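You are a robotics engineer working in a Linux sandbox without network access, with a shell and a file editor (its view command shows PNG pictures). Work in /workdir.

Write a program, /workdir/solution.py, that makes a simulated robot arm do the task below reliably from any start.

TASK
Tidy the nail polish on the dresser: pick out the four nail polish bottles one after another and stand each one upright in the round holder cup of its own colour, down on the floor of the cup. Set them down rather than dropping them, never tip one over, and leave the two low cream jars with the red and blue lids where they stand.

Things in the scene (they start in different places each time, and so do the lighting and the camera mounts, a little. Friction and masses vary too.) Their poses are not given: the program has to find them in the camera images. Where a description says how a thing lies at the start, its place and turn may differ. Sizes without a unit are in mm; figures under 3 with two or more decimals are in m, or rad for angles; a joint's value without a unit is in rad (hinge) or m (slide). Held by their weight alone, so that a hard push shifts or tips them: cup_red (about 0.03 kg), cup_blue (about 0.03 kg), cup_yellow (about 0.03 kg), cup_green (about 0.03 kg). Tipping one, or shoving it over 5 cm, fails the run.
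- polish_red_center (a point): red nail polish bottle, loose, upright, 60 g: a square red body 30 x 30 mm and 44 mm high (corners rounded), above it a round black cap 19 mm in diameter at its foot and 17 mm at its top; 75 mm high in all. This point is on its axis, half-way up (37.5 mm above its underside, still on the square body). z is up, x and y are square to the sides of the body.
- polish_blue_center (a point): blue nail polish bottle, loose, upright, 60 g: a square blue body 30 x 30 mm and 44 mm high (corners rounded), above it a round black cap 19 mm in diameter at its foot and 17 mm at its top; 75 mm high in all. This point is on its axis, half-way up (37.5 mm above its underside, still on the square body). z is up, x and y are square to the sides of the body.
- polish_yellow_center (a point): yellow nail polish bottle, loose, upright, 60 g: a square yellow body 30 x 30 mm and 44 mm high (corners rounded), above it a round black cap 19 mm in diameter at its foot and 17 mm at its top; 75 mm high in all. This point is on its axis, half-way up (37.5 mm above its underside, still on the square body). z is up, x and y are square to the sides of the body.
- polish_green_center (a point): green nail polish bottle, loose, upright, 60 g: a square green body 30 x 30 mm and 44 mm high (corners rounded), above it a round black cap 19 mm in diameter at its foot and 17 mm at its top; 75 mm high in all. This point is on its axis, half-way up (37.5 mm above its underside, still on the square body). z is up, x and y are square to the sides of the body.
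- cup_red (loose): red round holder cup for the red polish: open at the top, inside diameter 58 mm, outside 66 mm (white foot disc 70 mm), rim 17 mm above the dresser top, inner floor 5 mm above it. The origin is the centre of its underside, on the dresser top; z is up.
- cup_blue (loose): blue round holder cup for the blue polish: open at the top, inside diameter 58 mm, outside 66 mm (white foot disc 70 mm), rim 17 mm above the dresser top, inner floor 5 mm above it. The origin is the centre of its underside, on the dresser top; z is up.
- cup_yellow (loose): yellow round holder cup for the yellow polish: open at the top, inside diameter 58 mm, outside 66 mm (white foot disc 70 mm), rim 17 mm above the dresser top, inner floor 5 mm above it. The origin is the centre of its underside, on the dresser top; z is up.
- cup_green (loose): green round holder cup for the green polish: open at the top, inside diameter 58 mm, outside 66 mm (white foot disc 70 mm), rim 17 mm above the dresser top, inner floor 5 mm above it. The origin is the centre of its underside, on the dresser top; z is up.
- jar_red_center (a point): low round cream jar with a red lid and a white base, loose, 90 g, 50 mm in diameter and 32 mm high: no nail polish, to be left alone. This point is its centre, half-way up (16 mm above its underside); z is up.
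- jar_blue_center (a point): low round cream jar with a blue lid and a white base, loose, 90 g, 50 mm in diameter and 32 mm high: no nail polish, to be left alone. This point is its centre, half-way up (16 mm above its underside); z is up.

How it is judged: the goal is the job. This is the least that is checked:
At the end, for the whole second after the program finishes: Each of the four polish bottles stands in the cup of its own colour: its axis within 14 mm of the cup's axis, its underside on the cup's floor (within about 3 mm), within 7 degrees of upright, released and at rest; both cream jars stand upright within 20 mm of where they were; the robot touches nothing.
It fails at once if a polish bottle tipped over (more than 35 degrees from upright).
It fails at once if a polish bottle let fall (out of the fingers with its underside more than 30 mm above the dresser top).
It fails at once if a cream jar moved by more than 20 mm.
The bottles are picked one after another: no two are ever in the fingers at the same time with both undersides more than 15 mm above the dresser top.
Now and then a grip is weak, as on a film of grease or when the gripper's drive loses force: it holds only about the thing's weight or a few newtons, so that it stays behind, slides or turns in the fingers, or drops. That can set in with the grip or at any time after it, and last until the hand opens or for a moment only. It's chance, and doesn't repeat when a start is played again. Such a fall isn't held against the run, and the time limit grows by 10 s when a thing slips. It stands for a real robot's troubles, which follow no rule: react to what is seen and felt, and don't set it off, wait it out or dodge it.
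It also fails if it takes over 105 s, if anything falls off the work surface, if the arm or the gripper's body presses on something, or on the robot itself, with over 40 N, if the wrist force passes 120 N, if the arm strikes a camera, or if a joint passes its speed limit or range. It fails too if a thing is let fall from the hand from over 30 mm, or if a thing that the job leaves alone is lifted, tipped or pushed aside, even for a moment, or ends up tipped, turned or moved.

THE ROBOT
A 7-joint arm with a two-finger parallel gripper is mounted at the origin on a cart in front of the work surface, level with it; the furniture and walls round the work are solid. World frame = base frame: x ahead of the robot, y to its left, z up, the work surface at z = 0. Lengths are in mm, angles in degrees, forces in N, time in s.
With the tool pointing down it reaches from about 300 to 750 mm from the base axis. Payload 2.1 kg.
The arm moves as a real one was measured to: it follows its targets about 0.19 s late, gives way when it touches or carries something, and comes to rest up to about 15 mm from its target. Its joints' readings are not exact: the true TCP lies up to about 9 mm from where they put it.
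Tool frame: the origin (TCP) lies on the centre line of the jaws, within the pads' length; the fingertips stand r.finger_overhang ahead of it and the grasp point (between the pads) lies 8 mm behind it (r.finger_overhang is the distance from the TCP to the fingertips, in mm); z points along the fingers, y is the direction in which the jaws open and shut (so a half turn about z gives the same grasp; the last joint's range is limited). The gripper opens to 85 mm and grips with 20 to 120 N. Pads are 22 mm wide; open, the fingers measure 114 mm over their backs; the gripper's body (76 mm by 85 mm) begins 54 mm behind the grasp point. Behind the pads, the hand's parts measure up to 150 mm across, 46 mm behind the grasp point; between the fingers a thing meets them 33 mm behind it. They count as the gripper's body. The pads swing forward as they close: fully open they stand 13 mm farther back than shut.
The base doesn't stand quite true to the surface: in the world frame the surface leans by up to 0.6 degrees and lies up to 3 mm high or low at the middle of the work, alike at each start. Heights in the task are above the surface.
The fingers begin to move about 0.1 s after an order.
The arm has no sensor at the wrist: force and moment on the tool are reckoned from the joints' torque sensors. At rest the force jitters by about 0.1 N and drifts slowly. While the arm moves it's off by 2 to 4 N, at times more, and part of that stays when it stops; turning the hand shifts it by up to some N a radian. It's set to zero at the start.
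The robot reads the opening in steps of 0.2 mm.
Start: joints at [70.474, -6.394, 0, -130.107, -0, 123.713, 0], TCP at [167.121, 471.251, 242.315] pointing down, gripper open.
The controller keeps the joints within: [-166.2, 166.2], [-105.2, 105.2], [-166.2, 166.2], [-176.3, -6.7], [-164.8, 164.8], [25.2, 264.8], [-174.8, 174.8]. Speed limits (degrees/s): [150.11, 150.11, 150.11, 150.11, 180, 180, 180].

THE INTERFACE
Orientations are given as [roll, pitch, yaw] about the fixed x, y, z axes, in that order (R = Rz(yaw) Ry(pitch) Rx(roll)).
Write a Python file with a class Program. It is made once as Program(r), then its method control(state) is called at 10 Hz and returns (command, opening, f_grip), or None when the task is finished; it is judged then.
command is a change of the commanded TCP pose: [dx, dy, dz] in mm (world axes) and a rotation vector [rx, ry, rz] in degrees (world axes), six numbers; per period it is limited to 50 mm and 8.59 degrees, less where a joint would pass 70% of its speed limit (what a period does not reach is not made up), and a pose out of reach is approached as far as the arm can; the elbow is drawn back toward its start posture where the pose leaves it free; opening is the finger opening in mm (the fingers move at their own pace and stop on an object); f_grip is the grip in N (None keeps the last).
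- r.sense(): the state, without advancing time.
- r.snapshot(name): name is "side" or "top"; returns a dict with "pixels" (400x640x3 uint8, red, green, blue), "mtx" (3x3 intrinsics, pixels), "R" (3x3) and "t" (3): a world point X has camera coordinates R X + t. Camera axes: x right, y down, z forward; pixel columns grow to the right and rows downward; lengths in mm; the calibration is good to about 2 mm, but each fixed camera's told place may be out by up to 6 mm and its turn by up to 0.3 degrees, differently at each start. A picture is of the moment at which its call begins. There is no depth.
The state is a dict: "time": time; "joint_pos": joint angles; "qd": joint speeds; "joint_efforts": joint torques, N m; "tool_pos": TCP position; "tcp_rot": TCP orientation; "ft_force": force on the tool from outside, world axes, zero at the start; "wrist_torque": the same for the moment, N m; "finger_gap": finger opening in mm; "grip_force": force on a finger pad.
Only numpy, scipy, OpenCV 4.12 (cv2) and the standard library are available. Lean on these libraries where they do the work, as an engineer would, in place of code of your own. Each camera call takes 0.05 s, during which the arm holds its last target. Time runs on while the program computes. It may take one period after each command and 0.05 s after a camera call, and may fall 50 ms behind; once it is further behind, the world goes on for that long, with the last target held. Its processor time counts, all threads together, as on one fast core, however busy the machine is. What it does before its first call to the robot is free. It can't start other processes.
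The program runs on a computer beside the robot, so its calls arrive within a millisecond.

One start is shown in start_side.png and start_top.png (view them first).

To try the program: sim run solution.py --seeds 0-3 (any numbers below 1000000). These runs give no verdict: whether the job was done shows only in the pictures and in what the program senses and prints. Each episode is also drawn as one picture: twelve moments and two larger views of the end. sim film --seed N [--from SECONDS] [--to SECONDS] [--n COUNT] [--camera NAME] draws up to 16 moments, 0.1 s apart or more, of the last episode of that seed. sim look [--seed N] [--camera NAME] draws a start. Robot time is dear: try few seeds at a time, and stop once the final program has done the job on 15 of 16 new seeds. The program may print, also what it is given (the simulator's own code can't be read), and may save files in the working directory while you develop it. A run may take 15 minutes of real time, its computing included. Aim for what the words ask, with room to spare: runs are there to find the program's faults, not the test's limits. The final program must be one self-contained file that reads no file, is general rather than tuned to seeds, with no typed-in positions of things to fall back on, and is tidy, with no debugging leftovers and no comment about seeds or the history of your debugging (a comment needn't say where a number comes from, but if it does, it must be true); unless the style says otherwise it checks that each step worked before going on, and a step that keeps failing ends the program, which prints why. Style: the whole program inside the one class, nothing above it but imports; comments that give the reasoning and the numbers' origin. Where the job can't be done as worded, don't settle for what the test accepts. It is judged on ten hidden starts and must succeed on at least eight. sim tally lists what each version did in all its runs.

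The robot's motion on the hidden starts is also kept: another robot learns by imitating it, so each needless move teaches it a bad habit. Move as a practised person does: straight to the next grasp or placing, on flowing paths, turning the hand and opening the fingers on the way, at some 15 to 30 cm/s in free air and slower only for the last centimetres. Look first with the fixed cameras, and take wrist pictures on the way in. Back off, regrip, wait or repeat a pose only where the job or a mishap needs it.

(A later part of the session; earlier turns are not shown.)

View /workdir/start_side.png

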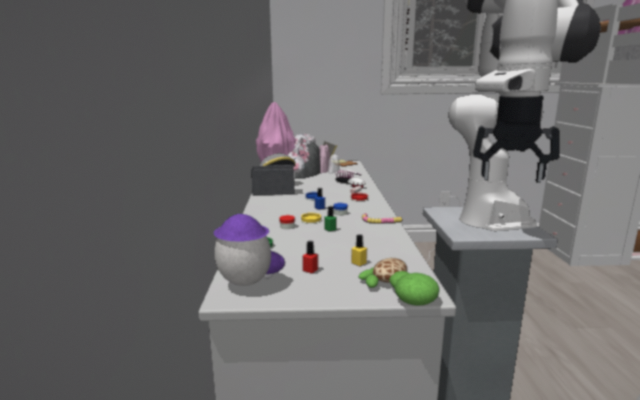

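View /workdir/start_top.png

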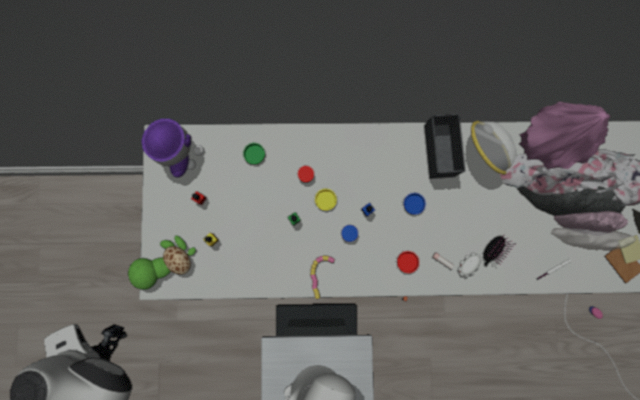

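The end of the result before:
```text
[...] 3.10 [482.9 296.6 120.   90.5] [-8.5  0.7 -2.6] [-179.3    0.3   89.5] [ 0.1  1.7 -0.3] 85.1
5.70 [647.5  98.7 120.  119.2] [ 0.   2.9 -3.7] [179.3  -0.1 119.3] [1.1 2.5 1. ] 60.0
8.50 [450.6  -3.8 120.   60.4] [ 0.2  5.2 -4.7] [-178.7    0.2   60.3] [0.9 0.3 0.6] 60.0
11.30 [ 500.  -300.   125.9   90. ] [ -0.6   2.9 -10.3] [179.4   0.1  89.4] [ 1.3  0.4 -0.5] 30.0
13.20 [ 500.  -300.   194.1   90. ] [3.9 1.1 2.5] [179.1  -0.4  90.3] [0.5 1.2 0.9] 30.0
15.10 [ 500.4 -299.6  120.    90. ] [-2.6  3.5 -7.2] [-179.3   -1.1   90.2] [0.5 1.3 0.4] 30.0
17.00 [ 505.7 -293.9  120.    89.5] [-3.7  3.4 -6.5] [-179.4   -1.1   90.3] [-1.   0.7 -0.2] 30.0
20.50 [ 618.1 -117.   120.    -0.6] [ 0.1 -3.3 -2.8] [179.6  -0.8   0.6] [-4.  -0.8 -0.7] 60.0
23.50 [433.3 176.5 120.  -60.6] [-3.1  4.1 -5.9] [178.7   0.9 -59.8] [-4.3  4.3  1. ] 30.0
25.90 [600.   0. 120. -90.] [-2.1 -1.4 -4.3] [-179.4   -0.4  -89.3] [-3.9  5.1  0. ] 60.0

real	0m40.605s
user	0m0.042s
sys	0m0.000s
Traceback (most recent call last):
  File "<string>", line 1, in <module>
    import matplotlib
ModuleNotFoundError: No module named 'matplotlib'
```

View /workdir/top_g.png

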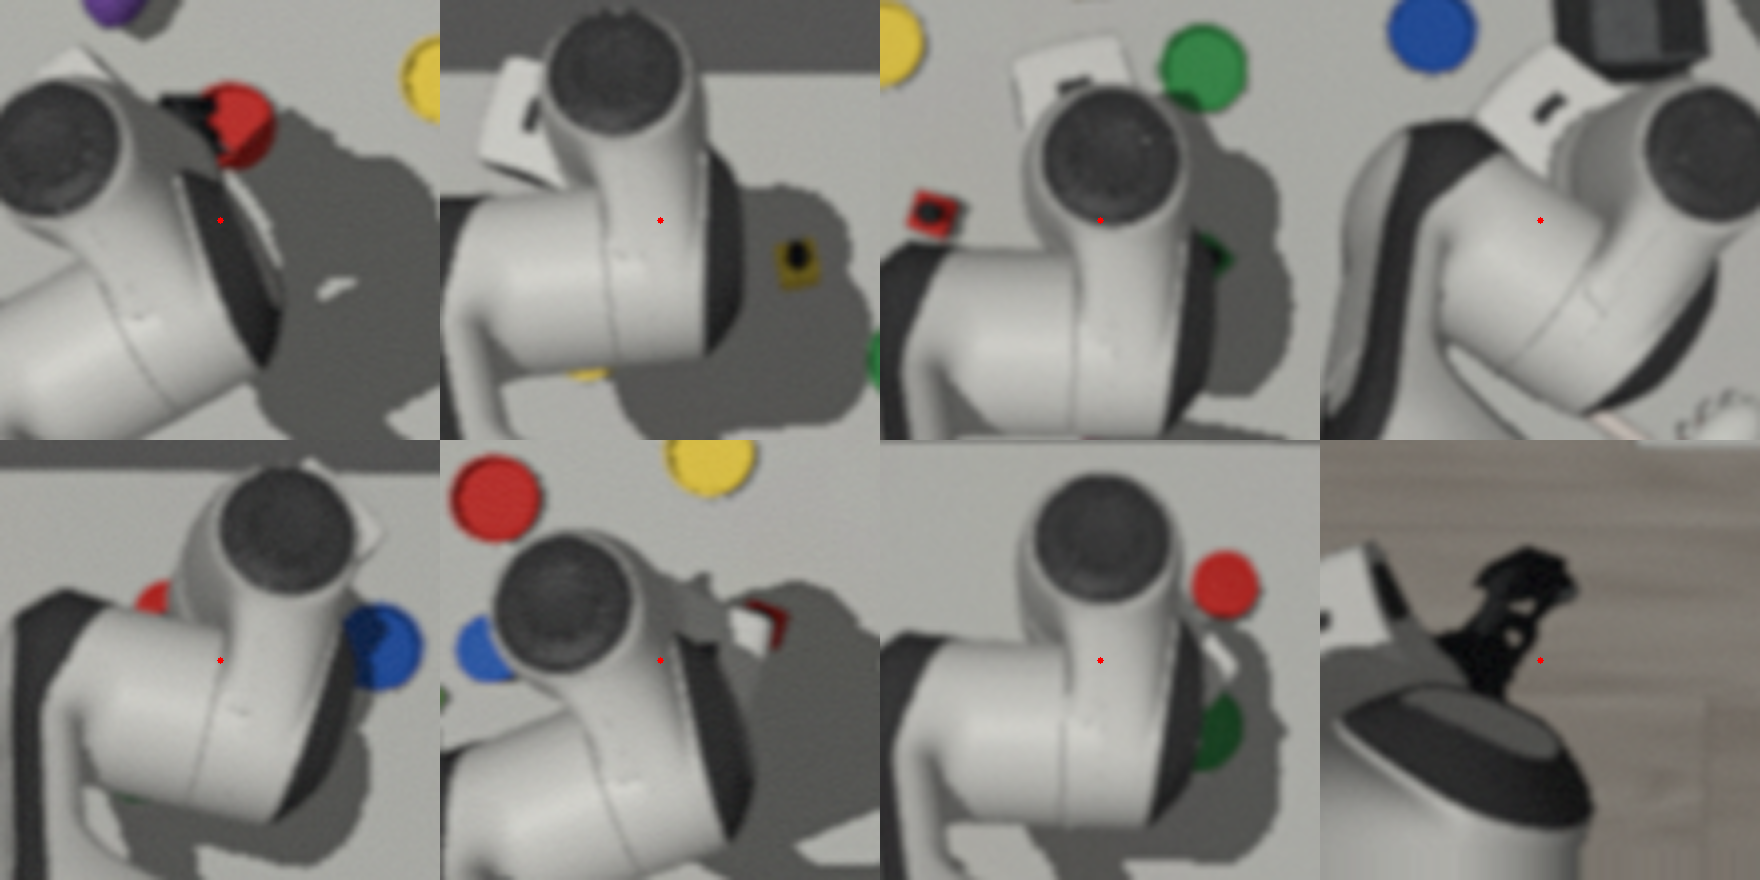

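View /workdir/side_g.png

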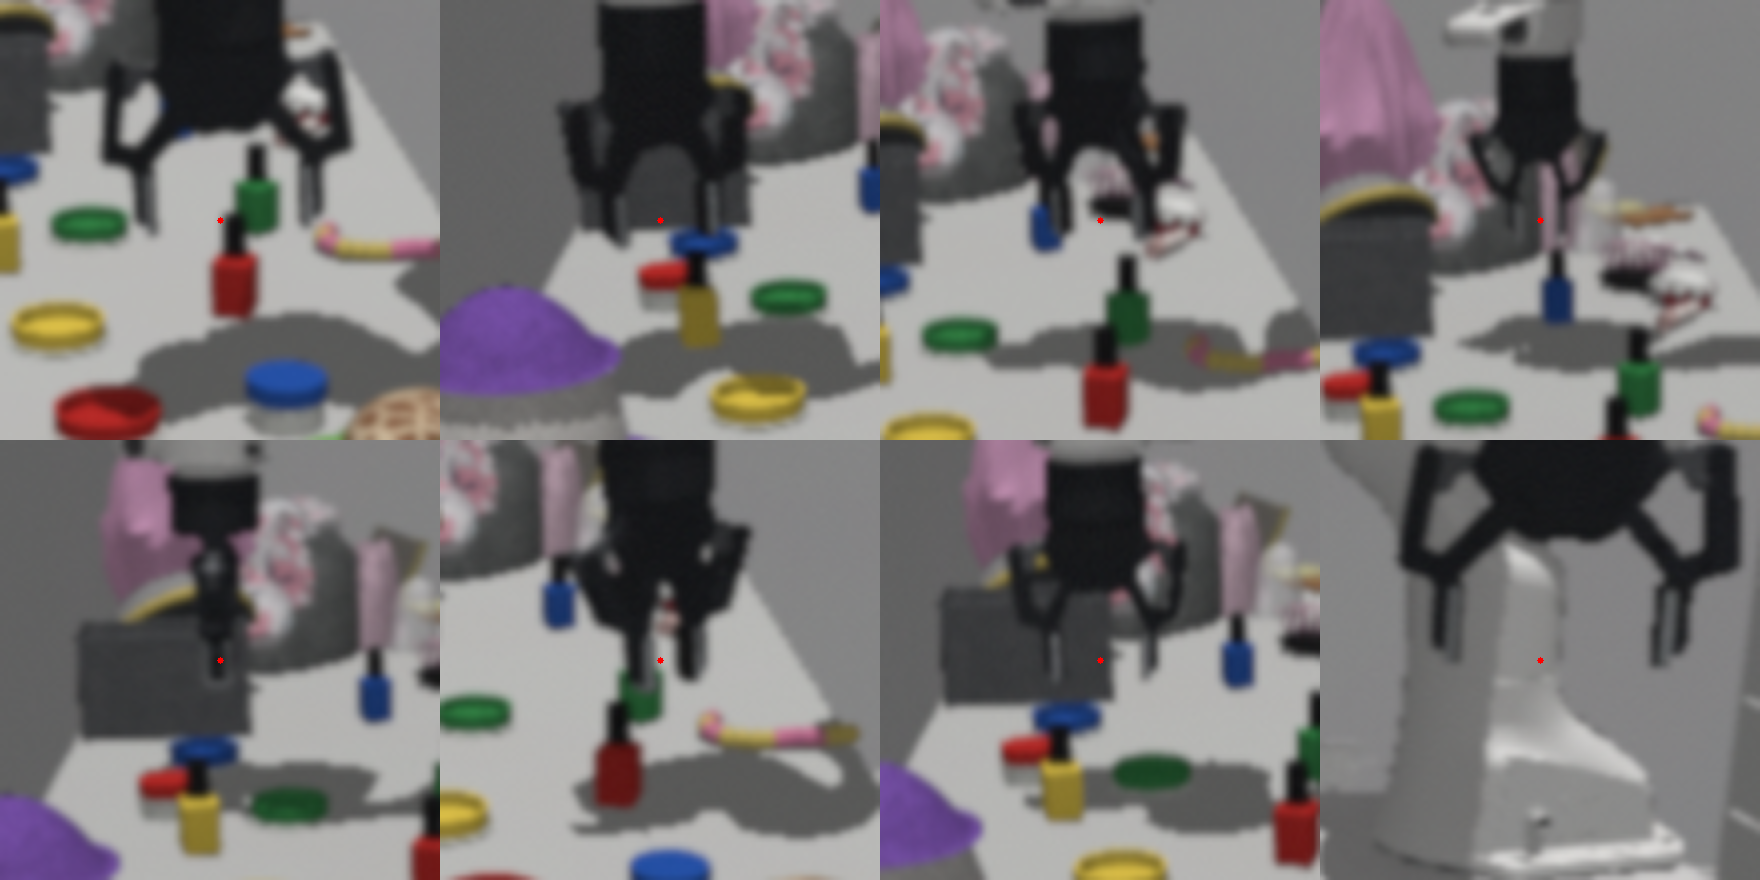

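```bash
cd /workdir; cat > a1.py <<'E'
import pickle,glob,cv2,numpy as np
from scipy.ndimage import map_coordinates
from scipy.optimize import least_squares
from scipy.spatial.transform import Rotation as Ro
np.set_printoptions(precision=2,suppress=True,linewidth=200)
DH=[(0,333,0),(0,0,-90),(0,316,90),(82.5,0,90),(-82.5,384,-90),(0,0,90),(88,0,90)]
def fk(q):
    T=np.eye(4)
    for (a,d,al),t in zip(DH,q):
        A=np.eye(4);A[:3,:3]=Ro.from_euler('XZ',[al,t],degrees=True).as_matrix();A[:3,3]=[a,0,0]+d*A[:3,2];T=T@A
    return T
def pr(c,X):
    u=(X@c['R'].T+c['t'])@c['mtx'].T;return u[...,:2]/u[...,2:]
T_=[]
for f in sorted(glob.glob('d/m*.pkl')):
    log,ims=pickle.load(open(f,'rb'))
    for st,c,st2,c2 in ims:
        T=fk(st['joint_pos']);R=T[:3,:3];p=st['tool_pos']
        g=c['pixels'].mean(2);ce=np.zeros(2);H=360
        a=np.linspace(0,2*np.pi,48,endpoint=False);D=np.c_[np.cos(a),np.sin(a)]
        for it,w in enumerate((16,6,6)):
            rr=np.arange(32-w,32+w,.25);P=ce+D[:,None]*rr[:,None];X=p-H*R[:,2]+np.dstack([P,0*P[...,0]])
            u=pr(c,X);v=map_coordinates(g,[u[...,1],u[...,0]],order=3);r=rr[np.gradient(v,axis=1).argmax(1)];E=ce+D*r[:,None]
            o=least_squares(lambda x:np.linalg.norm(E-x[:2],axis=1)-x[2],[*ce,32],loss='cauchy',f_scale=.5);ce=o.x[:2]
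        print(p,R.T@(p-T[:3,3]),Ro.from_matrix(R.T@Ro.from_euler('xyz',st['tcp_rot'],degrees=True).as_matrix()).as_rotvec(degrees=True),o.x,o.fun.std().round(2),st['joint_pos'])
        # side rectified
        C=-c2['R'].T@c2['t'];e=np.cross(p-C,R[:,2]);e/=np.linalg.norm(e)
        hh,ww=np.meshgrid(np.arange(400,-20,-.8),np.arange(-70,70,.8),indexing='ij')
        u=pr(c2,p-hh[...,None]*R[:,2]+ww[...,None]*e).astype(np.float32);im=cv2.remap(c2['pixels'][...,::-1].copy(),u[...,0],u[...,1],cv2.INTER_CUBIC)
        for h in range(0,400,50):cv2.putText(im,'-%d'%h,(80,int((400-h)/.8)+4),0,.4,(0,0,255))
        T_.append(im)
cv2.imwrite('z.png',np.vstack([np.hstack(T_[:11]),np.hstack(T_[11:])]))
E
python3 a1.py
```

View /workdir/z.png

View /workdir/pics/film_14_0.png

```text
[167.01 470.96 241.17] [  0.   -0.  269.4] [ 0.  0. -0.] [14.17 -7.4  26.94] 1.57 [  70.47   -6.28    0.   -130.13   -0.    123.72    0.  ]
[474.34 297.3  117.36] [  0.   -0.  269.4] [ 0.  0. -0.] [ 2.13 -2.85 32.02] 1.16 [  41.55   14.47   -9.65 -123.86    3.8   137.29  -60.1 ]
[647.46 101.66 116.26] [  0.    0.  269.4] [-0.  0.  0.] [-0.71  0.23 31.51] 0.9 [  13.16   27.87   -4.81 -103.18    3.49  131.57 -112.69]
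[450.83   1.34 115.3 ] [  0.   -0.  269.4] [0. 0. 0.] [ 2.08  2.54 32.47] 0.77 [   7.84   -0.9    -7.86 -145.19    0.67  143.07  -60.84]
[ 499.39 -297.06  115.6 ] [  0.    0.  269.4] [-0.  0. -0.] [ 2.4   7.73 31.6 ] 0.99 [ -22.03   16.97   -8.96 -120.77    4.22  138.09 -123.1 ]
[ 503.9  -298.85  196.62] [  0.    0.  269.4] [-0.  0.  0.] [ 1.94  7.96 31.99] 1.55 [ -25.88   10.43   -5.26 -116.38    2.21  127.34 -122.71]
[ 497.73 -296.07  112.84] [  0.    0.  269.4] [-0.  0.  0.] [ 2.03  7.27 31.73] 1.26 [ -28.     17.76   -3.   -119.3     2.15  135.8  -122.67]
[ 501.98 -290.59  113.47] [  0.    0.  269.4] [-0.  0.  0.] [ 1.59  7.41 31.68] 1.2 [ -28.43   17.76   -1.88 -119.2     1.72  135.81 -121.75]
[ 618.21 -120.35  117.25] [ -0.   -0.  269.4] [ 0. -0.  0.] [-0.05  3.83 31.85] 0.51 [  -7.09   23.67   -4.1  -109.84    1.93  134.32  -12.82]
[430.27 180.55 114.13] [ -0.   -0.  269.4] [ 0. -0.  0.] [ 2.13 -0.48 32.43] 0.56 [  17.98    1.68    4.54 -142.06    0.9   142.31   81.6 ]
[597.89  -1.21 115.68] [ -0.    0.  269.4] [ 0. -0.  0.] [ 0.49  2.01 32.22] 0.5 [   5.36   19.28   -5.57 -117.03    2.22  136.82   87.87]
[167.02 470.96 241.17] [  0.   -0.  269.4] [0. 0. 0.] [ 6.79 -5.27 26.23] 1.86 [  70.47   -6.28    0.   -130.13    0.    123.72   -0.  ]
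[474.35 297.3  117.36] [  0.   -0.  269.4] [0. 0. 0.] [-6.45  1.34 31.82] 0.96 [  41.55   14.47   -9.65 -123.86    3.8   137.29  -60.1 ]
[647.47 101.66 116.26] [  0.    0.  269.4] [-0.  0.  0.] [-9.66  5.55 31.54] 0.81 [  13.16   27.87   -4.81 -103.18    3.49  131.57 -112.69]
[450.83   1.34 115.3 ] [  0.   -0.  269.4] [ 0.  0. -0.] [-5.4   7.35 32.2 ] 1.12 [   7.84   -0.9    -7.86 -145.19    0.67  143.07  -60.84]
[ 499.38 -297.06  115.59] [  0.    0.  269.4] [-0.  0.  0.] [-4.68 14.44 31.51] 0.91 [ -22.03   16.97   -8.96 -120.77    4.22  138.09 -123.1 ]
[ 503.9  -298.86  196.62] [  0.    0.  269.4] [-0.  0.  0.] [-4.84 15.05 31.64] 1.02 [ -25.88   10.43   -5.26 -116.38    2.21  127.34 -122.71]
[ 497.73 -296.08  112.85] [  0.    0.  269.4] [-0.  0.  0.] [-5.06 14.37 31.3 ] 1.15 [ -28.     17.76   -3.   -119.3     2.15  135.8  -122.67]
[ 501.98 -290.59  113.48] [  0.    0.  269.4] [-0.  0.  0.] [-5.14 15.07 31.2 ] 1.27 [ -28.43   17.76   -1.88 -119.2     1.72  135.81 -121.75]
[ 618.2  -120.35  117.25] [  0.   -0.  269.4] [0. 0. 0.] [-7.92  9.89 31.63] 0.48 [  -7.09   23.67   -4.1  -109.84    1.93  134.32  -12.82]
[430.26 180.54 114.12] [ -0.   -0.  269.4] [ 0. -0.  0.] [-5.76  3.86 32.36] 0.53 [  17.98    1.68    4.54 -142.07    0.9   142.31   81.6 ]
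[597.89  -1.2  115.68] [ -0.   -0.  269.4] [ 0. -0.  0.] [-7.41  7.57 31.92] 0.4 [   5.36   19.28   -5.57 -117.03    2.22  136.82   87.87]
```

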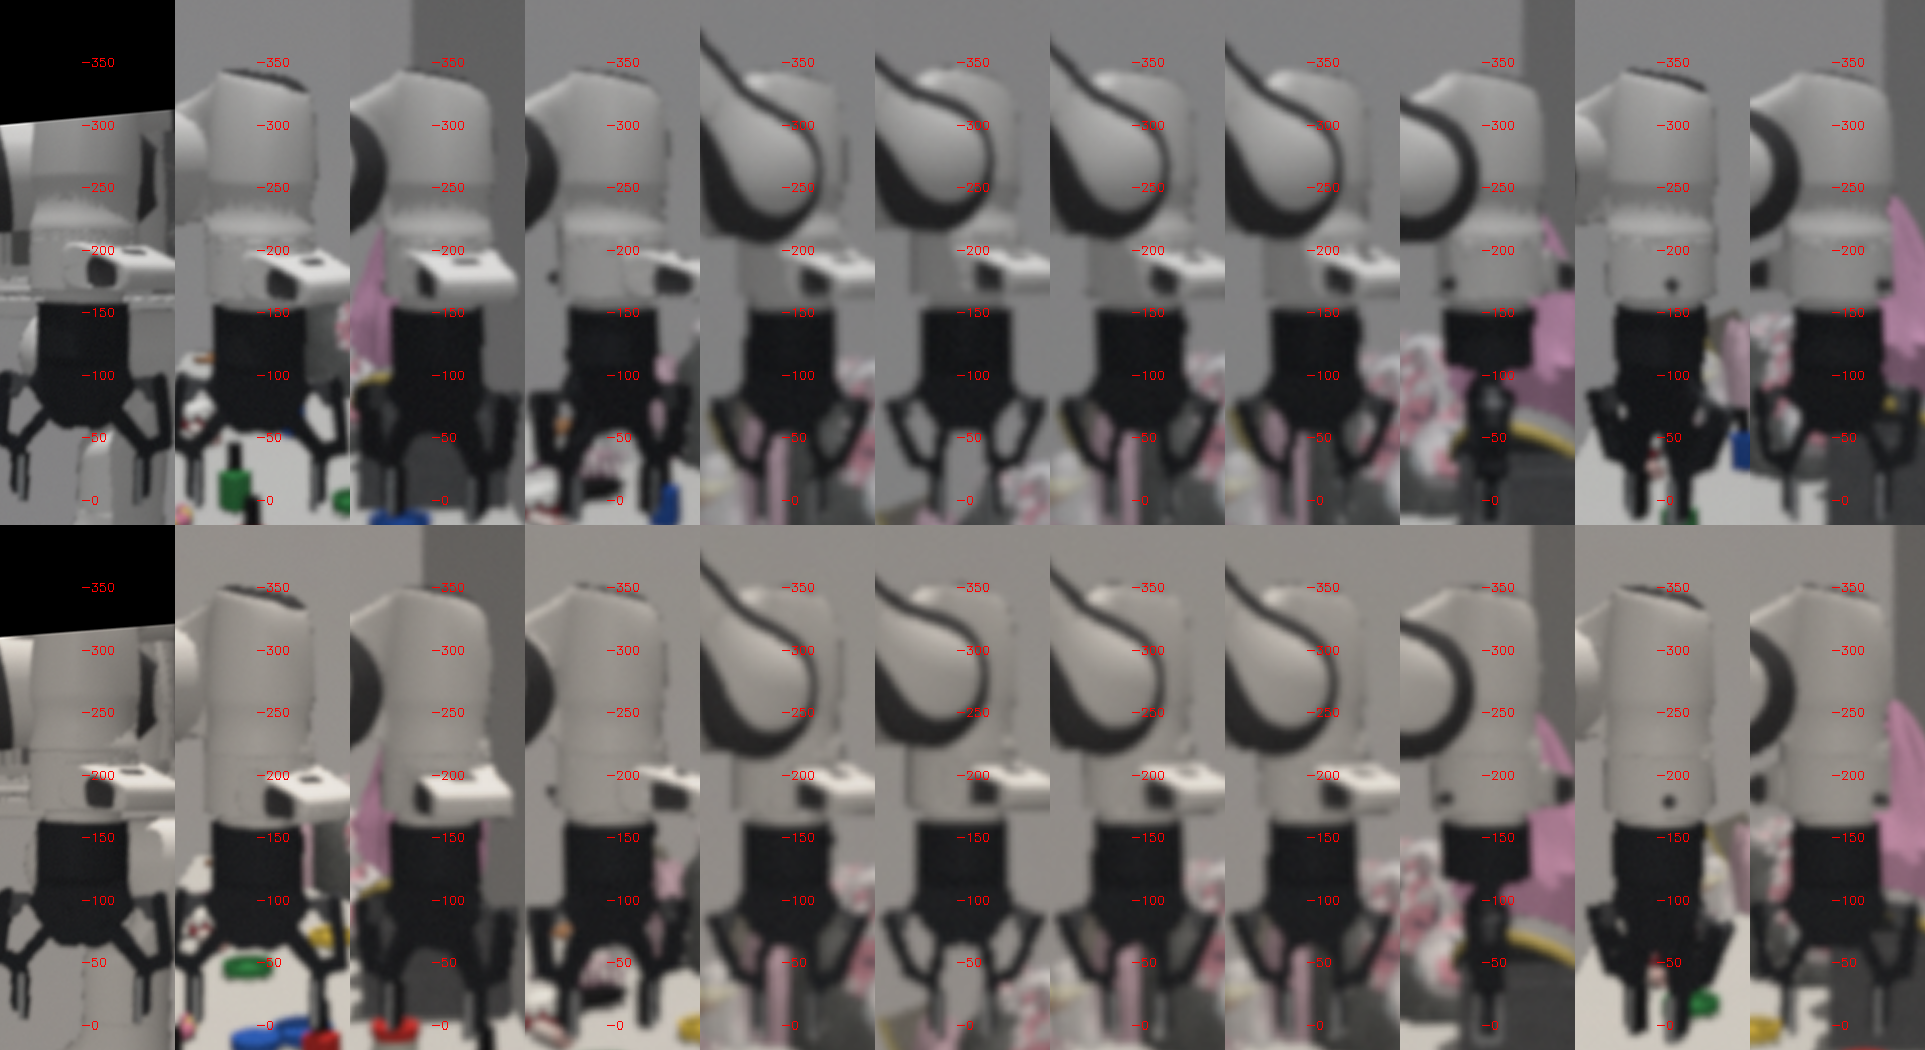

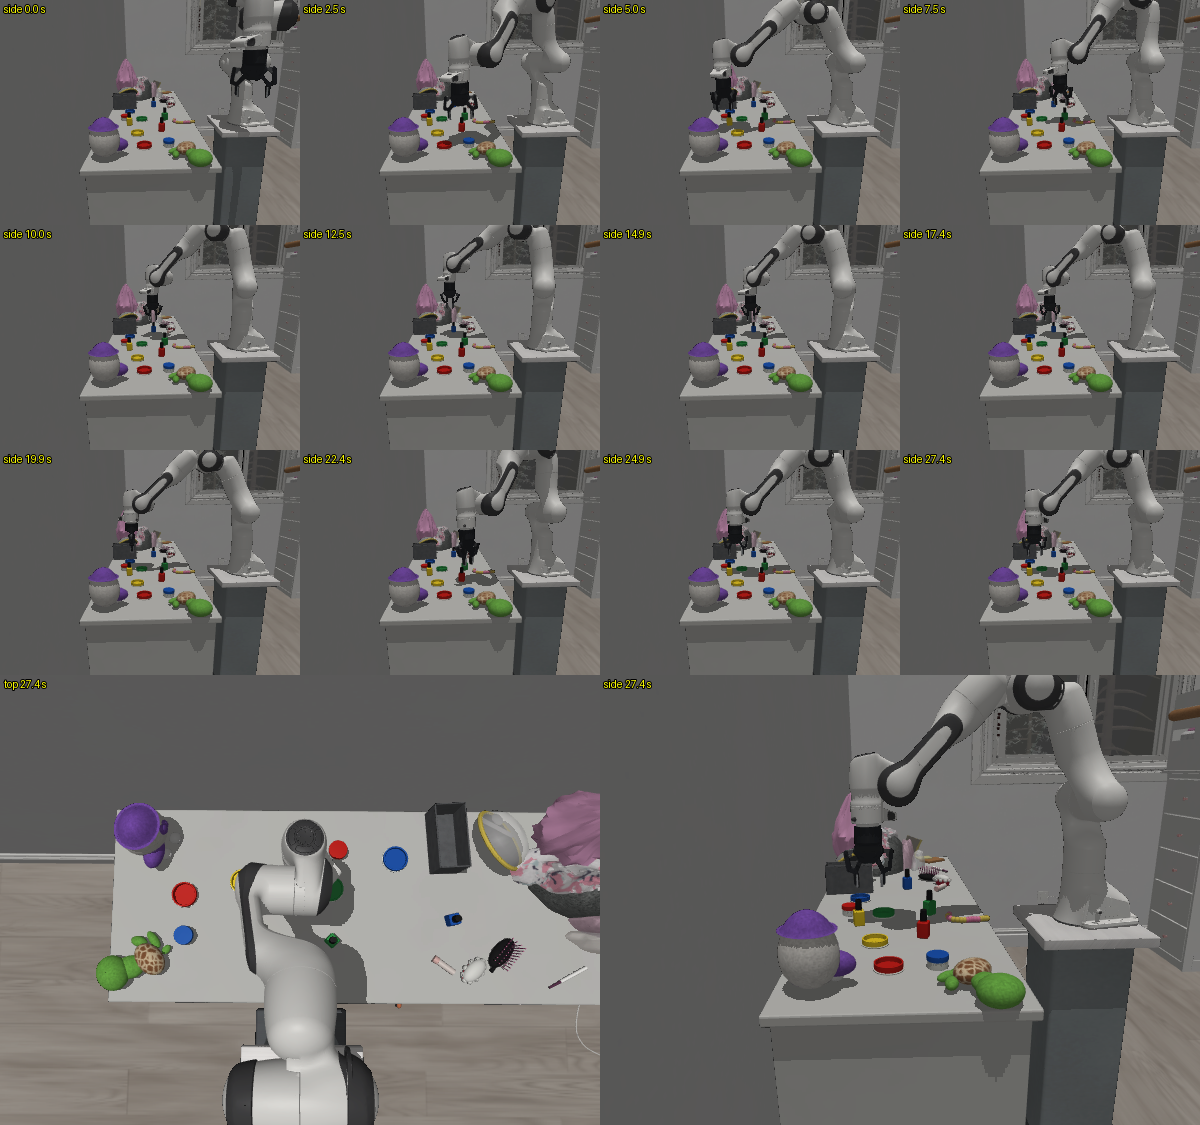

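```bash
cd /workdir; cat > part1.py <<'E'
import itertools

import cv2
import numpy as np
from scipy.ndimage import gaussian_filter1d, map_coordinates
from scipy.optimize import least_squares
from scipy.spatial.transform import Rotation


class Program:
    """Stands four nail polish bottles in the cups of their colours.

    A bottle has only 8 mm of room in its cup (29 mm radius less half the body's diagonal), and
    both the cameras and the joint readings may be out by as much. So the program registers them
    to each other as it works: the top camera sees the round cover on the wrist, the side camera
    the gripper's barrel, and both see the things on the dresser. Paths are planned in that
    corrected world, and a servo takes out what the soft arm leaves undone.

    The job is a generator that yields one command per period. Units: mm, degrees, N, s.
    """

    # Things: sizes from the task; OpenCV hues (0..180) read off the pictures.
    HUES = {"red": 1, "yellow": 27, "green": 66, "blue": 110}
    BODY_WIDTH, BODY_HEIGHT, BOTTLE_HEIGHT = 30.0, 44.0, 75.0
    CUP_FLOOR, CUP_RIM = 5.0, 17.0
    HEIGHT = {"bottle": BOTTLE_HEIGHT, "cup": CUP_RIM, "jar": 32.0}
    RADIUS = {"bottle": 21.0, "cup": 35.0, "jar": 25.0}
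    FACE = {"bottle": BODY_HEIGHT, "cup": CUP_RIM, "jar": 32.0}  # height of the coloured top
    # Coloured area seen from above, mm^2: nominally 620, 3420 and 1960.
    AREA = {"bottle": (150, 1400), "cup": (2450, 4600), "jar": (1400, 2450)}

    # Arm: Franka's modified DH table (a, d, alpha); with this tool length it gives tool_pos.
    DH = ((0, 333, 0), (0, 0, -90), (0, 316, 90), (82.5, 0, 90), (-82.5, 384, -90),
          (0, 0, 90), (88, 0, 90))
    TOOL_LENGTH = 269.4
    # Marks on the arm, measured in pictures. The cover is given in the frame of link 6; the top
    # of the black barrel is a distance behind the TCP.
    COVER_CENTRE, COVER_RADIUS, COVER_SLANT = np.array([92.0, 68.0, 0.0]), 33.0, 14.0
    BARREL_TOP, BARREL_RADIUS = 159.0, 37.0

    # Registration: the unknown errors, and their spreads, about half of the task's bounds.
    # Joints: 0.2 degrees each moves the TCP some 4 mm. Cameras: shift (mm), turn (rad), scale.
    # Surface: height at the middle of the reach (mm) and two slopes.
    JOINTS, SURFACE = slice(0, 7), slice(21, 24)
    CAMERA = {"top": slice(7, 14), "side": slice(14, 21)}
    SPREAD = np.array([0.2] * 7 + ([3.0] * 3 + [0.0026] * 3 + [0.002]) * 2 + [2.0, 0.005, 0.005])
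    MID_REACH = 525.0
#MOTION_CONSTANTS

    # ------------------------------------------------------------------ geometry

    @staticmethod
    def heading(angle):
        """Horizontal unit vector(s) at the given angle(s) from the x axis."""
        a = np.radians(angle)
        return np.stack([np.cos(a), np.sin(a), np.zeros_like(a)], axis=-1)

    def frames(self, joints, errors):
        """Poses of link 6 and of the tool, with the joint readings corrected."""
        poses = [np.eye(4)]
        for (a, d, alpha), q in zip(self.DH, np.radians(joints + errors[self.JOINTS])):
            ca, sa = np.cos(np.radians(alpha)), np.sin(np.radians(alpha))
            c, s = np.cos(q), np.sin(q)
            poses.append(poses[-1] @ np.array([[c, -s, 0, a], [s * ca, c * ca, -sa, -d * sa],
                                               [s * sa, c * sa, ca, d * ca], [0, 0, 0, 1]]))
        poses[7][:3, 3] += self.TOOL_LENGTH * poses[7][:3, 2]
        return poses[6], poses[7]

    def camera(self, name, errors):
        """Corrected camera: matrix M and centre C, so that a point X shows at M (X - C)."""
        mtx, rot, t = self.cameras[name]
        e = errors[self.CAMERA[name]]
        scale = np.diag([1 + e[6], 1 + e[6], 1])
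        return mtx @ scale @ cv2.Rodrigues(e[3:6])[0] @ rot, e[:3] - rot.T @ t

    def project(self, name, points, errors=None):
        matrix, centre = self.camera(name, self.errors if errors is None else errors)
        image = (points - centre) @ matrix.T
        return image[..., :2] / image[..., 2:]

    def ground(self, pixel, height, errors):
        """The surface point under what the top camera shows at a pixel, this high above it."""
        matrix, centre = self.camera("top", errors)
        ray = np.linalg.solve(matrix, [*pixel, 1.0])
        level, slope_x, slope_y = errors[self.SURFACE]
        normal = np.array([-slope_x, -slope_y, 1.0])
        reach = normal @ ([self.MID_REACH, 0, level + height] - centre) / (normal @ ray)
        return centre + reach * ray - [0, 0, height]

    def spot(self, thing, errors=None):
        """Where a thing stands. It is kept as a pixel, so it follows the registration."""
        return self.ground(thing["pixel"], thing["lift"] + self.FACE[thing["kind"]],
                           self.errors if errors is None else errors)

    # ------------------------------------------------------------------ finding the things

    def picture(self, name):
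        shot = self.r.snapshot(name)
        self.cameras[name] = tuple(np.asarray(shot[key], float) for key in ("mtx", "R", "t"))
        return np.asarray(shot["pixels"])

    def dresser_colour(self, name, pixels):
        """Median colour of the middle of the reach, most of which is bare dresser top."""
        grid = np.mgrid[-100:101:10, -250:251:10, 0:1].reshape(3, -1).T + [self.MID_REACH, 0, 0]
        u, v = np.round(self.project(name, grid)).astype(int).T
        return np.median(pixels[v, u], axis=0)

    def facets(self, kind, foot, yaw, eye):
        """Convex patches of a thing in painting order: (coloured ones, colourless ones on top)."""
        def ring(radius, z):
            return foot + radius * self.circle + [0, 0, z]

        if kind == "jar":
            return [np.vstack([ring(25, 22), ring(25, 32)]), ring(25, 32)], []
        if kind == "cup":
            # The inside is cut into sectors, so that the rim's shadow does not pull the fit.
            rim, inside = ring(33, self.CUP_RIM), ring(29, self.CUP_RIM)
            middle = foot + [0, 0, self.CUP_RIM]
            sectors = [np.vstack([inside[i:i + 5], middle]) for i in range(0, 24, 4)]
            return [np.vstack([ring(33, self.CUP_FLOOR), rim]), rim] + sectors, []
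        up = np.array([0, 0, self.BODY_HEIGHT])
        walls, top = [], []
        for normal in self.heading(yaw + np.arange(0, 360, 90)):
            along = np.array([-normal[1], normal[0], 0])
            edge = foot + np.outer([14.2, 15, 15, 14.2], normal) + np.outer(
                [-14.2, -12, 12, 14.2], along)
            top.append(edge + up)
            if normal @ (eye - edge[1]) > 0:
                walls.append(np.vstack([edge, edge + up]))
        cap = np.vstack([ring(9.5, self.BODY_HEIGHT), ring(8.5, self.BOTTLE_HEIGHT)])
        return walls + [np.vstack(top)], [cap]

    def fit(self, name, pixels, kind, colour, foot, yaw=None):
        """Match a drawing of an upright thing to a picture; returns (foot, yaw, misfit).

        A bottle is only ten pixels wide, so the drawing is made finer, then blurred like the
        picture. What is compared is the amount of the thing's colour, in which the dresser, the
        shadows on it and the black caps are all nought. Each patch has its own brightness.
        The misfit is the share of the colour that the drawing leaves unexplained.
        """
        fine, blur, border = 6, 0.8, 5
        eye = self.camera(name, self.errors)[1]
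        outline = self.project(name, np.vstack(self.facets(kind, foot, yaw or 0.0, eye)[0]))
        low = np.floor(outline.min(0)).astype(int) - border
        high = np.ceil(outline.max(0)).astype(int) + border + 1
        if (low < 0).any() or (high > pixels.shape[1::-1]).any():
            return foot, yaw, 1.0
        width, height = high - low
        tint = cv2.cvtColor(np.uint8([[[self.HUES[colour], 255, 255]]]), cv2.COLOR_HSV2RGB)[0, 0]
        tint = (tint - tint.mean()) / np.linalg.norm(tint - tint.mean())
        patch = (pixels[low[1]:high[1], low[0]:high[0]] / self.white[name]).reshape(-1, 3)
        amount = patch @ tint
        other_hue = np.abs(patch @ np.cross(tint, np.ones(3) / np.sqrt(3)))
        amount[other_hue > 0.6 * amount] = 0
        cell = np.kron(np.arange(width * height).reshape(height, width), np.ones((fine, fine), int))
        # The top camera places a thing in x and y, the side camera across its view and in z.
        across = np.cross(foot - eye, self.UP)
        axes = np.eye(3)[:2] if name == "top" else np.array(
            [across / np.linalg.norm(across), self.UP])

        def residual(x):
            coloured, plain = self.facets(kind, foot + x[:2] @ axes, x[2], eye)
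            count = len(coloured) + 1
            canvas = np.zeros(cell.shape, np.uint8)
            for label, points in [*enumerate(coloured, 1), *((0, p) for p in plain)]:
                corners = (self.project(name, points) - low + 0.5) * fine - 0.5
                hull = cv2.convexHull(np.round(16 * corners).astype(np.int32))
                cv2.fillConvexPoly(canvas, hull, label, shift=4)
            cover = np.bincount((cell * count + canvas).ravel(), minlength=width * height * count)
            cover = cv2.GaussianBlur(cover.reshape(height, width, count) / fine ** 2, (5, 5), blur)
            cover = cover.reshape(-1, count)[:, 1:]
            # A light pull toward a common brightness keeps slivers from taking any value.
            alike = 0.2 * (np.eye(count - 1) - 1 / (count - 1))
            return cover @ np.linalg.lstsq(cover.T @ cover + alike, cover.T @ amount,
                                           rcond=None)[0] - amount

        find_yaw = kind == "bottle" and yaw is None
        probes = np.diag([0.7, 0.7, 5.0])

        def refine(x, steps, rounds):
            # Gauss-Newton with wide differences: the drawing changes in jumps of 0.5 mm.
            for _ in range(rounds):
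                slopes = np.array([residual(x + s) - residual(x - s) for s in steps]).T / 2
                move = np.clip(np.linalg.lstsq(slopes, -residual(x), rcond=None)[0], -5, 5)
                x = x + move @ steps
                if np.abs(move).max() < 0.25:
                    break
            return x

        x = refine(np.array([0, 0, yaw or 0.0]), probes[:2], 2 if find_yaw else 7)
        if find_yaw:
            x[2] = min(range(0, 90, 15), key=lambda a: np.sum(residual(np.r_[x[:2], a]) ** 2))
            x = refine(x, probes, 4)
        if amount.max() < 0.08:
            return foot, yaw, 1.0
        return foot + x[:2] @ axes, x[2], np.sum(residual(x) ** 2) / np.sum(amount ** 2)

    def find(self, pixels, kind, colour, lift=0.0):
        """The best match within reach for an upright thing in a top picture, or None."""
        white = self.white["top"]
        hsv = cv2.cvtColor((pixels / white).astype(np.float32), cv2.COLOR_RGB2HSV)
        off_hue = np.abs((hsv[..., 0] / 2 - self.HUES[colour] + 90) % 180 - 90)
        mask = (off_hue < 11) & (hsv[..., 1] > 0.3) & (hsv[..., 1] * hsv[..., 2] > 0.1)
        _, _, stats, centres = cv2.connectedComponentsWithStats(mask.astype(np.uint8))
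        best, best_misfit = None, self.MISFIT
        for area, centre in zip(stats[1:, cv2.CC_STAT_AREA], centres[1:]):
            if not self.AREA[kind][0] < area * self.pixel_size ** 2 < self.AREA[kind][1]:
                continue
            foot = self.ground(centre, lift + 0.75 * self.FACE[kind], self.errors) + lift * self.UP
            if not 280 < np.hypot(*foot[:2]) < 790:
                continue
            foot, yaw, misfit = self.fit("top", pixels, kind, colour, foot)
            if misfit < best_misfit:
                best_misfit = misfit
                best = {"kind": kind, "colour": colour, "yaw": yaw, "lift": lift,
                        "pixel": self.project("top", foot + self.FACE[kind] * self.UP)}
        return best

    # ------------------------------------------------------------------ registration

    def register(self, model, seen, noise):
        """Add a sighting (model(errors) should equal seen, in pixels) and solve anew.

        The errors are small, so each sighting is linearised once. Cauchy weights keep a wrong
        one, such as a half-hidden thing, from counting.
        """
        nominal = model(np.zeros_like(self.SPREAD))
        slopes = np.array([model(step) - nominal for step in np.diag(self.SPREAD)]).T
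        self.sightings.extend(np.column_stack([slopes, seen - nominal]) / noise)
        table = np.array(self.sightings)
        a, b = table[:, :-1], table[:, -1]
        weight = np.ones(len(b))
        for _ in range(10):
            x = np.linalg.solve((a.T * weight) @ a + np.eye(a.shape[1]), (a.T * weight) @ b)
            weight = 1 / (1 + ((a @ x - b) / 2) ** 2)
        self.errors = x * self.SPREAD

    def brightness(self, name, pixels, points):
        uv = self.project(name, points)
        grey = cv2.cvtColor(pixels, cv2.COLOR_RGB2GRAY)
        return map_coordinates(grey, [uv[..., 1], uv[..., 0]], float, order=1, mode="nearest")

    def sight_cover(self, pixels, joints):
        """Top camera: find the edge of the dark round cover on the wrist. True if it was seen."""
        def centre(errors):
            return (self.frames(joints, errors)[0] @ [*self.COVER_CENTRE, 1])[:3]

        wrist = self.frames(joints, self.errors)[0][:3, :3]
        axes = np.array([wrist @ self.heading(-self.COVER_SLANT), wrist[:, 2]])
        spokes = self.heading(np.arange(0, 360, 7.5))[:, :2]
        expected = centre(self.errors)

        def grey(flat):
            return self.brightness("top", pixels, expected + flat @ axes)

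        # Coarse: the shift at which the most spokes go from dark to light. Fine: a circle fit.
        shifts = np.mgrid[-20:21:2.0, -20:21:2.0].reshape(2, -1).T
        inner, outer = (grey(shifts[:, None] + (self.COVER_RADIUS + d) * spokes) for d in (-3, 3))
        shift = shifts[np.clip(outer - inner, -30, 30).sum(1).argmax()]
        radii = self.COVER_RADIUS + np.arange(-6, 6, 0.2)
        rise = gaussian_filter1d(grey(shift + spokes[:, None] * radii[:, None]), 5, order=1)
        edge = shift + spokes * radii[rise.argmax(1), None]
        circle = least_squares(lambda x: np.linalg.norm(edge - x[:2], axis=1) - x[2],
                               [*shift, self.COVER_RADIUS], loss="cauchy", f_scale=0.5)
        if abs(circle.x[2] - self.COVER_RADIUS) > 1.5 or np.median(np.abs(circle.fun)) > 0.8:
            return False
        self.register(lambda e: self.project("top", centre(e), e),
                      self.project("top", expected + circle.x[:2] @ axes), 0.3)
        return True

    def sight_barrel(self, pixels, joints):
        """Side camera: the flanks of the gripper's black barrel, and its upper edge."""
        tool = self.frames(joints, self.errors)[1]
        tcp, back = tool[:3, 3], -tool[:3, 2]
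        across = np.cross(back, self.camera("side", self.errors)[1] - tcp)
        across /= np.linalg.norm(across)
        toward = np.cross(across, back)
        steps = np.arange(-18, 18, 0.2)

        def edge(points, direction):
            """How far along direction the black ends; None where there is no clear edge."""
            lines = points[:, None] + steps[:, None] * direction
            profile = self.brightness("side", pixels, lines).mean(0)
            rise = gaussian_filter1d(profile, 7, order=1) / 0.2
            peaks = np.flatnonzero((rise[1:-1] > 4) & (np.diff(np.sign(np.diff(rise))) < 0))
            dark = profile[:15].mean() < 0.4 * self.white["side"].mean()
            return steps[peaks[0] + 1] if dark and len(peaks) else None

        def note(point, shift, axis):
            local = np.linalg.solve(tool, [*point, 1])
            self.register(
                lambda e: self.project("side", (self.frames(joints, e)[1] @ local)[:3], e)[[axis]],
                self.project("side", point + shift)[[axis]], 0.3)

        band = tcp + np.outer(self.BARREL_TOP - np.arange(14, 36, 3), back)
        right, left = (edge(band + self.BARREL_RADIUS * d, d) for d in (across, -across))
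        if right is None or left is None or abs(right + left) > 5:
            return
        shift = (right - left) / 2 * across
        note(band.mean(0), shift, 0)
        # The handle on the flange overhangs the upper edge, so look on the side away from it.
        handle = tool[:3, :3] @ self.heading(45.0)
        if handle @ toward < 0.85:
            around = self.heading(-np.sign(handle @ across) * np.arange(15, 41, 5))[:, :2]
            rim = tcp + self.BARREL_TOP * back + self.BARREL_RADIUS * around @ [toward, across]
            higher = edge(rim + shift, back)
            if higher is not None:
                note(rim.mean(0), shift + higher * back, 1)

    def sight_thing(self, pixels, thing):
        """Side camera: a thing that the top camera has placed ties the two to the surface."""
        foot, _, misfit = self.fit("side", pixels, thing["kind"], thing["colour"],
                                   self.spot(thing), thing["yaw"])
        if misfit < self.CLEAR_VIEW:
            self.register(lambda e: self.project("side", self.spot(thing, e), e),
                          self.project("side", foot), 0.3)
E
cat > t1.py <<'E'
import pickle,glob,time,numpy as np
from part1 import Program as P0
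np.set_printoptions(precision=2,suppress=True,linewidth=220)
class P(P0):
    UP=np.array([0,0,1.]);MISFIT=.3;CLEAR_VIEW=.04
    def fit(s,*a):
        o=P0.fit(s,*a);s.F.append((a[0],a[2],a[3],o[2],o[0]-a[4]));return o
for f in sorted(glob.glob('d/p*.pkl')):
    d=pickle.load(open(f,'rb'));p=P();p.F=[];p.cameras={};p.errors=np.zeros(24);p.sightings=[];p.circle=p.heading(np.arange(0,361,15))
    class R: snapshot=lambda n:d[n][0]
    p.r=R;t=time.time();im={n:p.picture(n) for n in('top','side')};p.white={n:p.dresser_colour(n,im[n]) for n in im};p.pixel_size=2.9
    T=[p.find(im['top'],k,c) for k in('bottle','cup','jar') for c in p.HUES if k!='jar' or c in('red','blue')]
    print(' '.join('%s%s %.3f'%(a[1][0],a[2][0],a[3]) for a in p.F),'t %.2f'%(time.time()-t));p.F=[]
    for x in T:p.sight_thing(im['side'],x)
    print('   ',' '.join('%s%s %.3f'%(a[1][0],a[2][0],a[3]) for a in p.F),'t %.2f'%(time.time()-t),p.errors[21:]*[1,1e3,1e3]);p.F=[]
    for x in T:p.fit('side',im['side'],x['kind'],x['colour'],p.spot(x),x['yaw'])
    print('   ',' '.join('%s%s %s'%(a[1][0],a[2][0],a[4][[0,2]].round(1)) for a in p.F if a[3]<.04))
E
OMP_NUM_THREADS=1 python3 t1.py
```

```text
br 0.127 by 0.096 by 0.699 by 0.585 by 0.682 bg 0.135 bb 0.120 cr 0.004 cy 0.007 cg 0.004 cb 0.003 jr 0.008 jb 0.011 t 0.26
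    br 0.096 by 0.205 bg 0.628 bb 0.079 cr 0.014 cy 0.010 cg 0.017 cb 0.158 jr 0.017 jb 0.226 t 0.39 [ 0.1   1.78 -4.06]
    cr [ 0.1 -0.1] cy [ 0.  -0.1] cg [-0.2 -0.2] jr [-0.   0.7]
br 0.094 by 0.115 by 0.759 by 0.672 bg 0.109 bb 0.125 cr 0.004 cy 0.004 cg 0.003 cb 0.003 jr 0.006 jb 0.008 t 0.22
    br 0.025 by 0.033 bg 0.115 bb 0.011 cr 0.022 cy 0.015 cg 0.023 cb 0.032 jr 0.065 jb 0.013 t 0.33 [-1.4   0.96 -6.78]
    br [-1.6  4.3] by [0.9 3.9] bb [2.7 0.9] cr [-0.2 -0.7] cy [-0.2 -1.1] cg [ 0.1 -1.3] cb [-0.5 -0.1] jb [ 0.4 -2.1]
br 0.111 by 0.087 by 0.761 by 0.707 bg 0.118 bb 0.125 cr 0.002 cy 0.003 cg 0.004 cb 0.002 jr 0.007 jb 0.009 t 0.33
    br 0.086 by 0.069 bg 0.085 bb 0.495 cr 0.016 cy 0.128 cg 0.018 cb 0.085 jr 0.009 jb 0.200 t 0.61 [-0.09  0.02 -9.16]
    cr [-0.2  0.4] cg [-0.5  0.4] jr [ 0.3 -0.7]
br 0.139 br 0.513 by 0.134 by 0.905 by 0.721 bg 0.168 bb 0.184 cr 0.012 cy 0.003 cg 0.002 cb 0.009 jr 0.007 jb 0.013 t 0.36
    br 0.351 by 0.032 bg 0.027 bb 0.261 cr 0.022 cy 0.026 cg 0.038 cb 0.180 jr 0.028 jb 0.261 t 0.57 [-1.04 -0.74 -1.24]
    by [-2.   3.7] bg [-2.6  3.8] cr [ 0.7 -1.4] cy [ 1.  -1.5] jr [ 0.5 -2.3]
br 0.125 by 0.112 by 0.760 by 0.638 by 0.653 bg 0.158 bb 0.122 cr 0.002 cy 0.002 cg 0.002 cb 0.003 jr 0.009 jb 0.011 t 0.38
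    br 0.119 by 0.105 bg 0.069 bb 0.072 cr 0.017 cy 0.020 cg 0.022 cb 0.018 jr 0.724 jb 0.015 t 0.59 [-1.01  3.06 -1.5 ]
    cr [0.2 0.3] cy [-0.1  0.2] cg [0.6 0.1] cb [-0.4 -0.4] jb [ 0.7 -0.7]
br 0.090 br 0.481 by 0.109 by 0.661 by 0.904 by 0.608 by 0.706 bg 0.145 bb 0.126 cr 0.002 cy 0.001 cg 0.003 cb 0.002 jr 0.009 jb 0.010 t 0.43
    br 0.060 by 0.480 bg 0.057 bb 0.071 cr 0.024 cy 0.331 cg 0.027 cb 0.025 jr 0.540 jb 0.022 t 0.66 [-0.67  3.53 -1.08]
    cg [ 0.6 -0.3] cb [-0.5 -0.8] jb [ 0.3 -0.1]
br 0.057 br 0.501 by 0.056 by 0.879 by 0.695 bg 0.089 bb 0.085 cr 0.006 cy 0.003 cg 0.006 cb 0.003 jr 0.005 jb 0.007 t 0.36
    br 0.090 by 0.040 bg 0.035 bb 0.097 cr 0.015 cy 0.152 cg 0.134 cb 0.023 jr 0.023 jb 0.016 t 0.59 [-0.6   0.98 -2.86]
    by [1.9 6.1] bg [2.5 5.5] cr [-0. -1.] cb [-0.1 -0.2] jr [-0.4 -0.1] jb [-0.6 -1.2]
br 0.094 by 0.079 by 0.761 by 0.583 by 0.660 bg 0.132 bb 0.107 cr 0.002 cy 0.003 cg 0.002 cb 0.003 jr 0.006 jb 0.007 t 0.37
    br 0.138 by 0.094 bg 0.086 bb 0.144 cr 0.019 cy 0.112 cg 0.150 cb 0.021 jr 0.013 jb 0.018 t 0.59 [-0.6   3.43 -3.73]
    cr [-0.3 -0.3] cb [-0.3  0.1] jr [ 0.5 -0.1] jb [0.2 2.9]
br 0.099 br 0.340 by 0.088 by 0.899 by 0.628 by 0.713 bg 0.125 bb 0.152 cr 0.002 cy 0.003 cg 0.003 cb 0.003 jr 0.006 jb 0.011 t 0.37
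    br 0.031 by 0.385 bg 0.211 bb 0.059 cr 0.016 cy 0.147 cg 0.037 cb 0.026 jr 0.012 jb 0.026 t 0.60 [ 0.4   2.63 -6.71]
    br [1.3 4.9] cr [0.1 0.1] cg [-0.6  0.5] cb [-0.3 -0.7] jr [-0.1 -0.3] jb [-0.1 -1.6]
br 0.118 br 0.479 by 0.097 by 0.896 by 0.709 by 0.470 bg 0.107 bb 0.112 cr 0.005 cy 0.005 cg 0.002 cb 0.003 jr 0.008 jb 0.008 t 0.34
    br 0.089 by 0.070 bg 0.118 bb 0.055 cr 0.219 cy 0.049 cg 0.076 cb 0.189 jr 0.144 jb 0.225 t 0.52 [0. 0. 0.]
    
br 0.094 by 0.073 by 0.799 by 0.726 bg 0.101 bb 0.107 cr 0.002 cy 0.002 cg 0.004 cb 0.002 jr 0.006 jb 0.007 t 0.28
    br 0.058 by 0.299 bg 0.078 bb 0.044 cr 0.009 cy 0.276 cg 0.025 cb 0.011 jr 0.016 jb 0.009 t 0.47 [-1.05  3.25 -2.7 ]
    cr [ 0.  -0.2] cg [1.2 2.8] cb [-0.3  0. ] jr [-0.2 -0.5] jb [-0.2 -0.5]
br 0.136 br 0.512 by 0.114 by 0.686 by 0.684 bg 0.138 bb 0.118 cr 0.012 cy 0.012 cg 0.014 cb 0.012 jr 0.012 jb 0.006 t 0.34
    br 0.097 by 0.395 bg 0.080 bb 0.142 cr 0.183 cy 0.022 cg 0.108 cb 0.017 jr 0.033 jb 0.026 t 0.55 [-0.47  2.99 -5.25]
    br [-2.5  3.9] cy [0.8 1. ] cb [0.3 0.3] jr [-0.2 -0.3] jb [ 0.5 -0.8]
```

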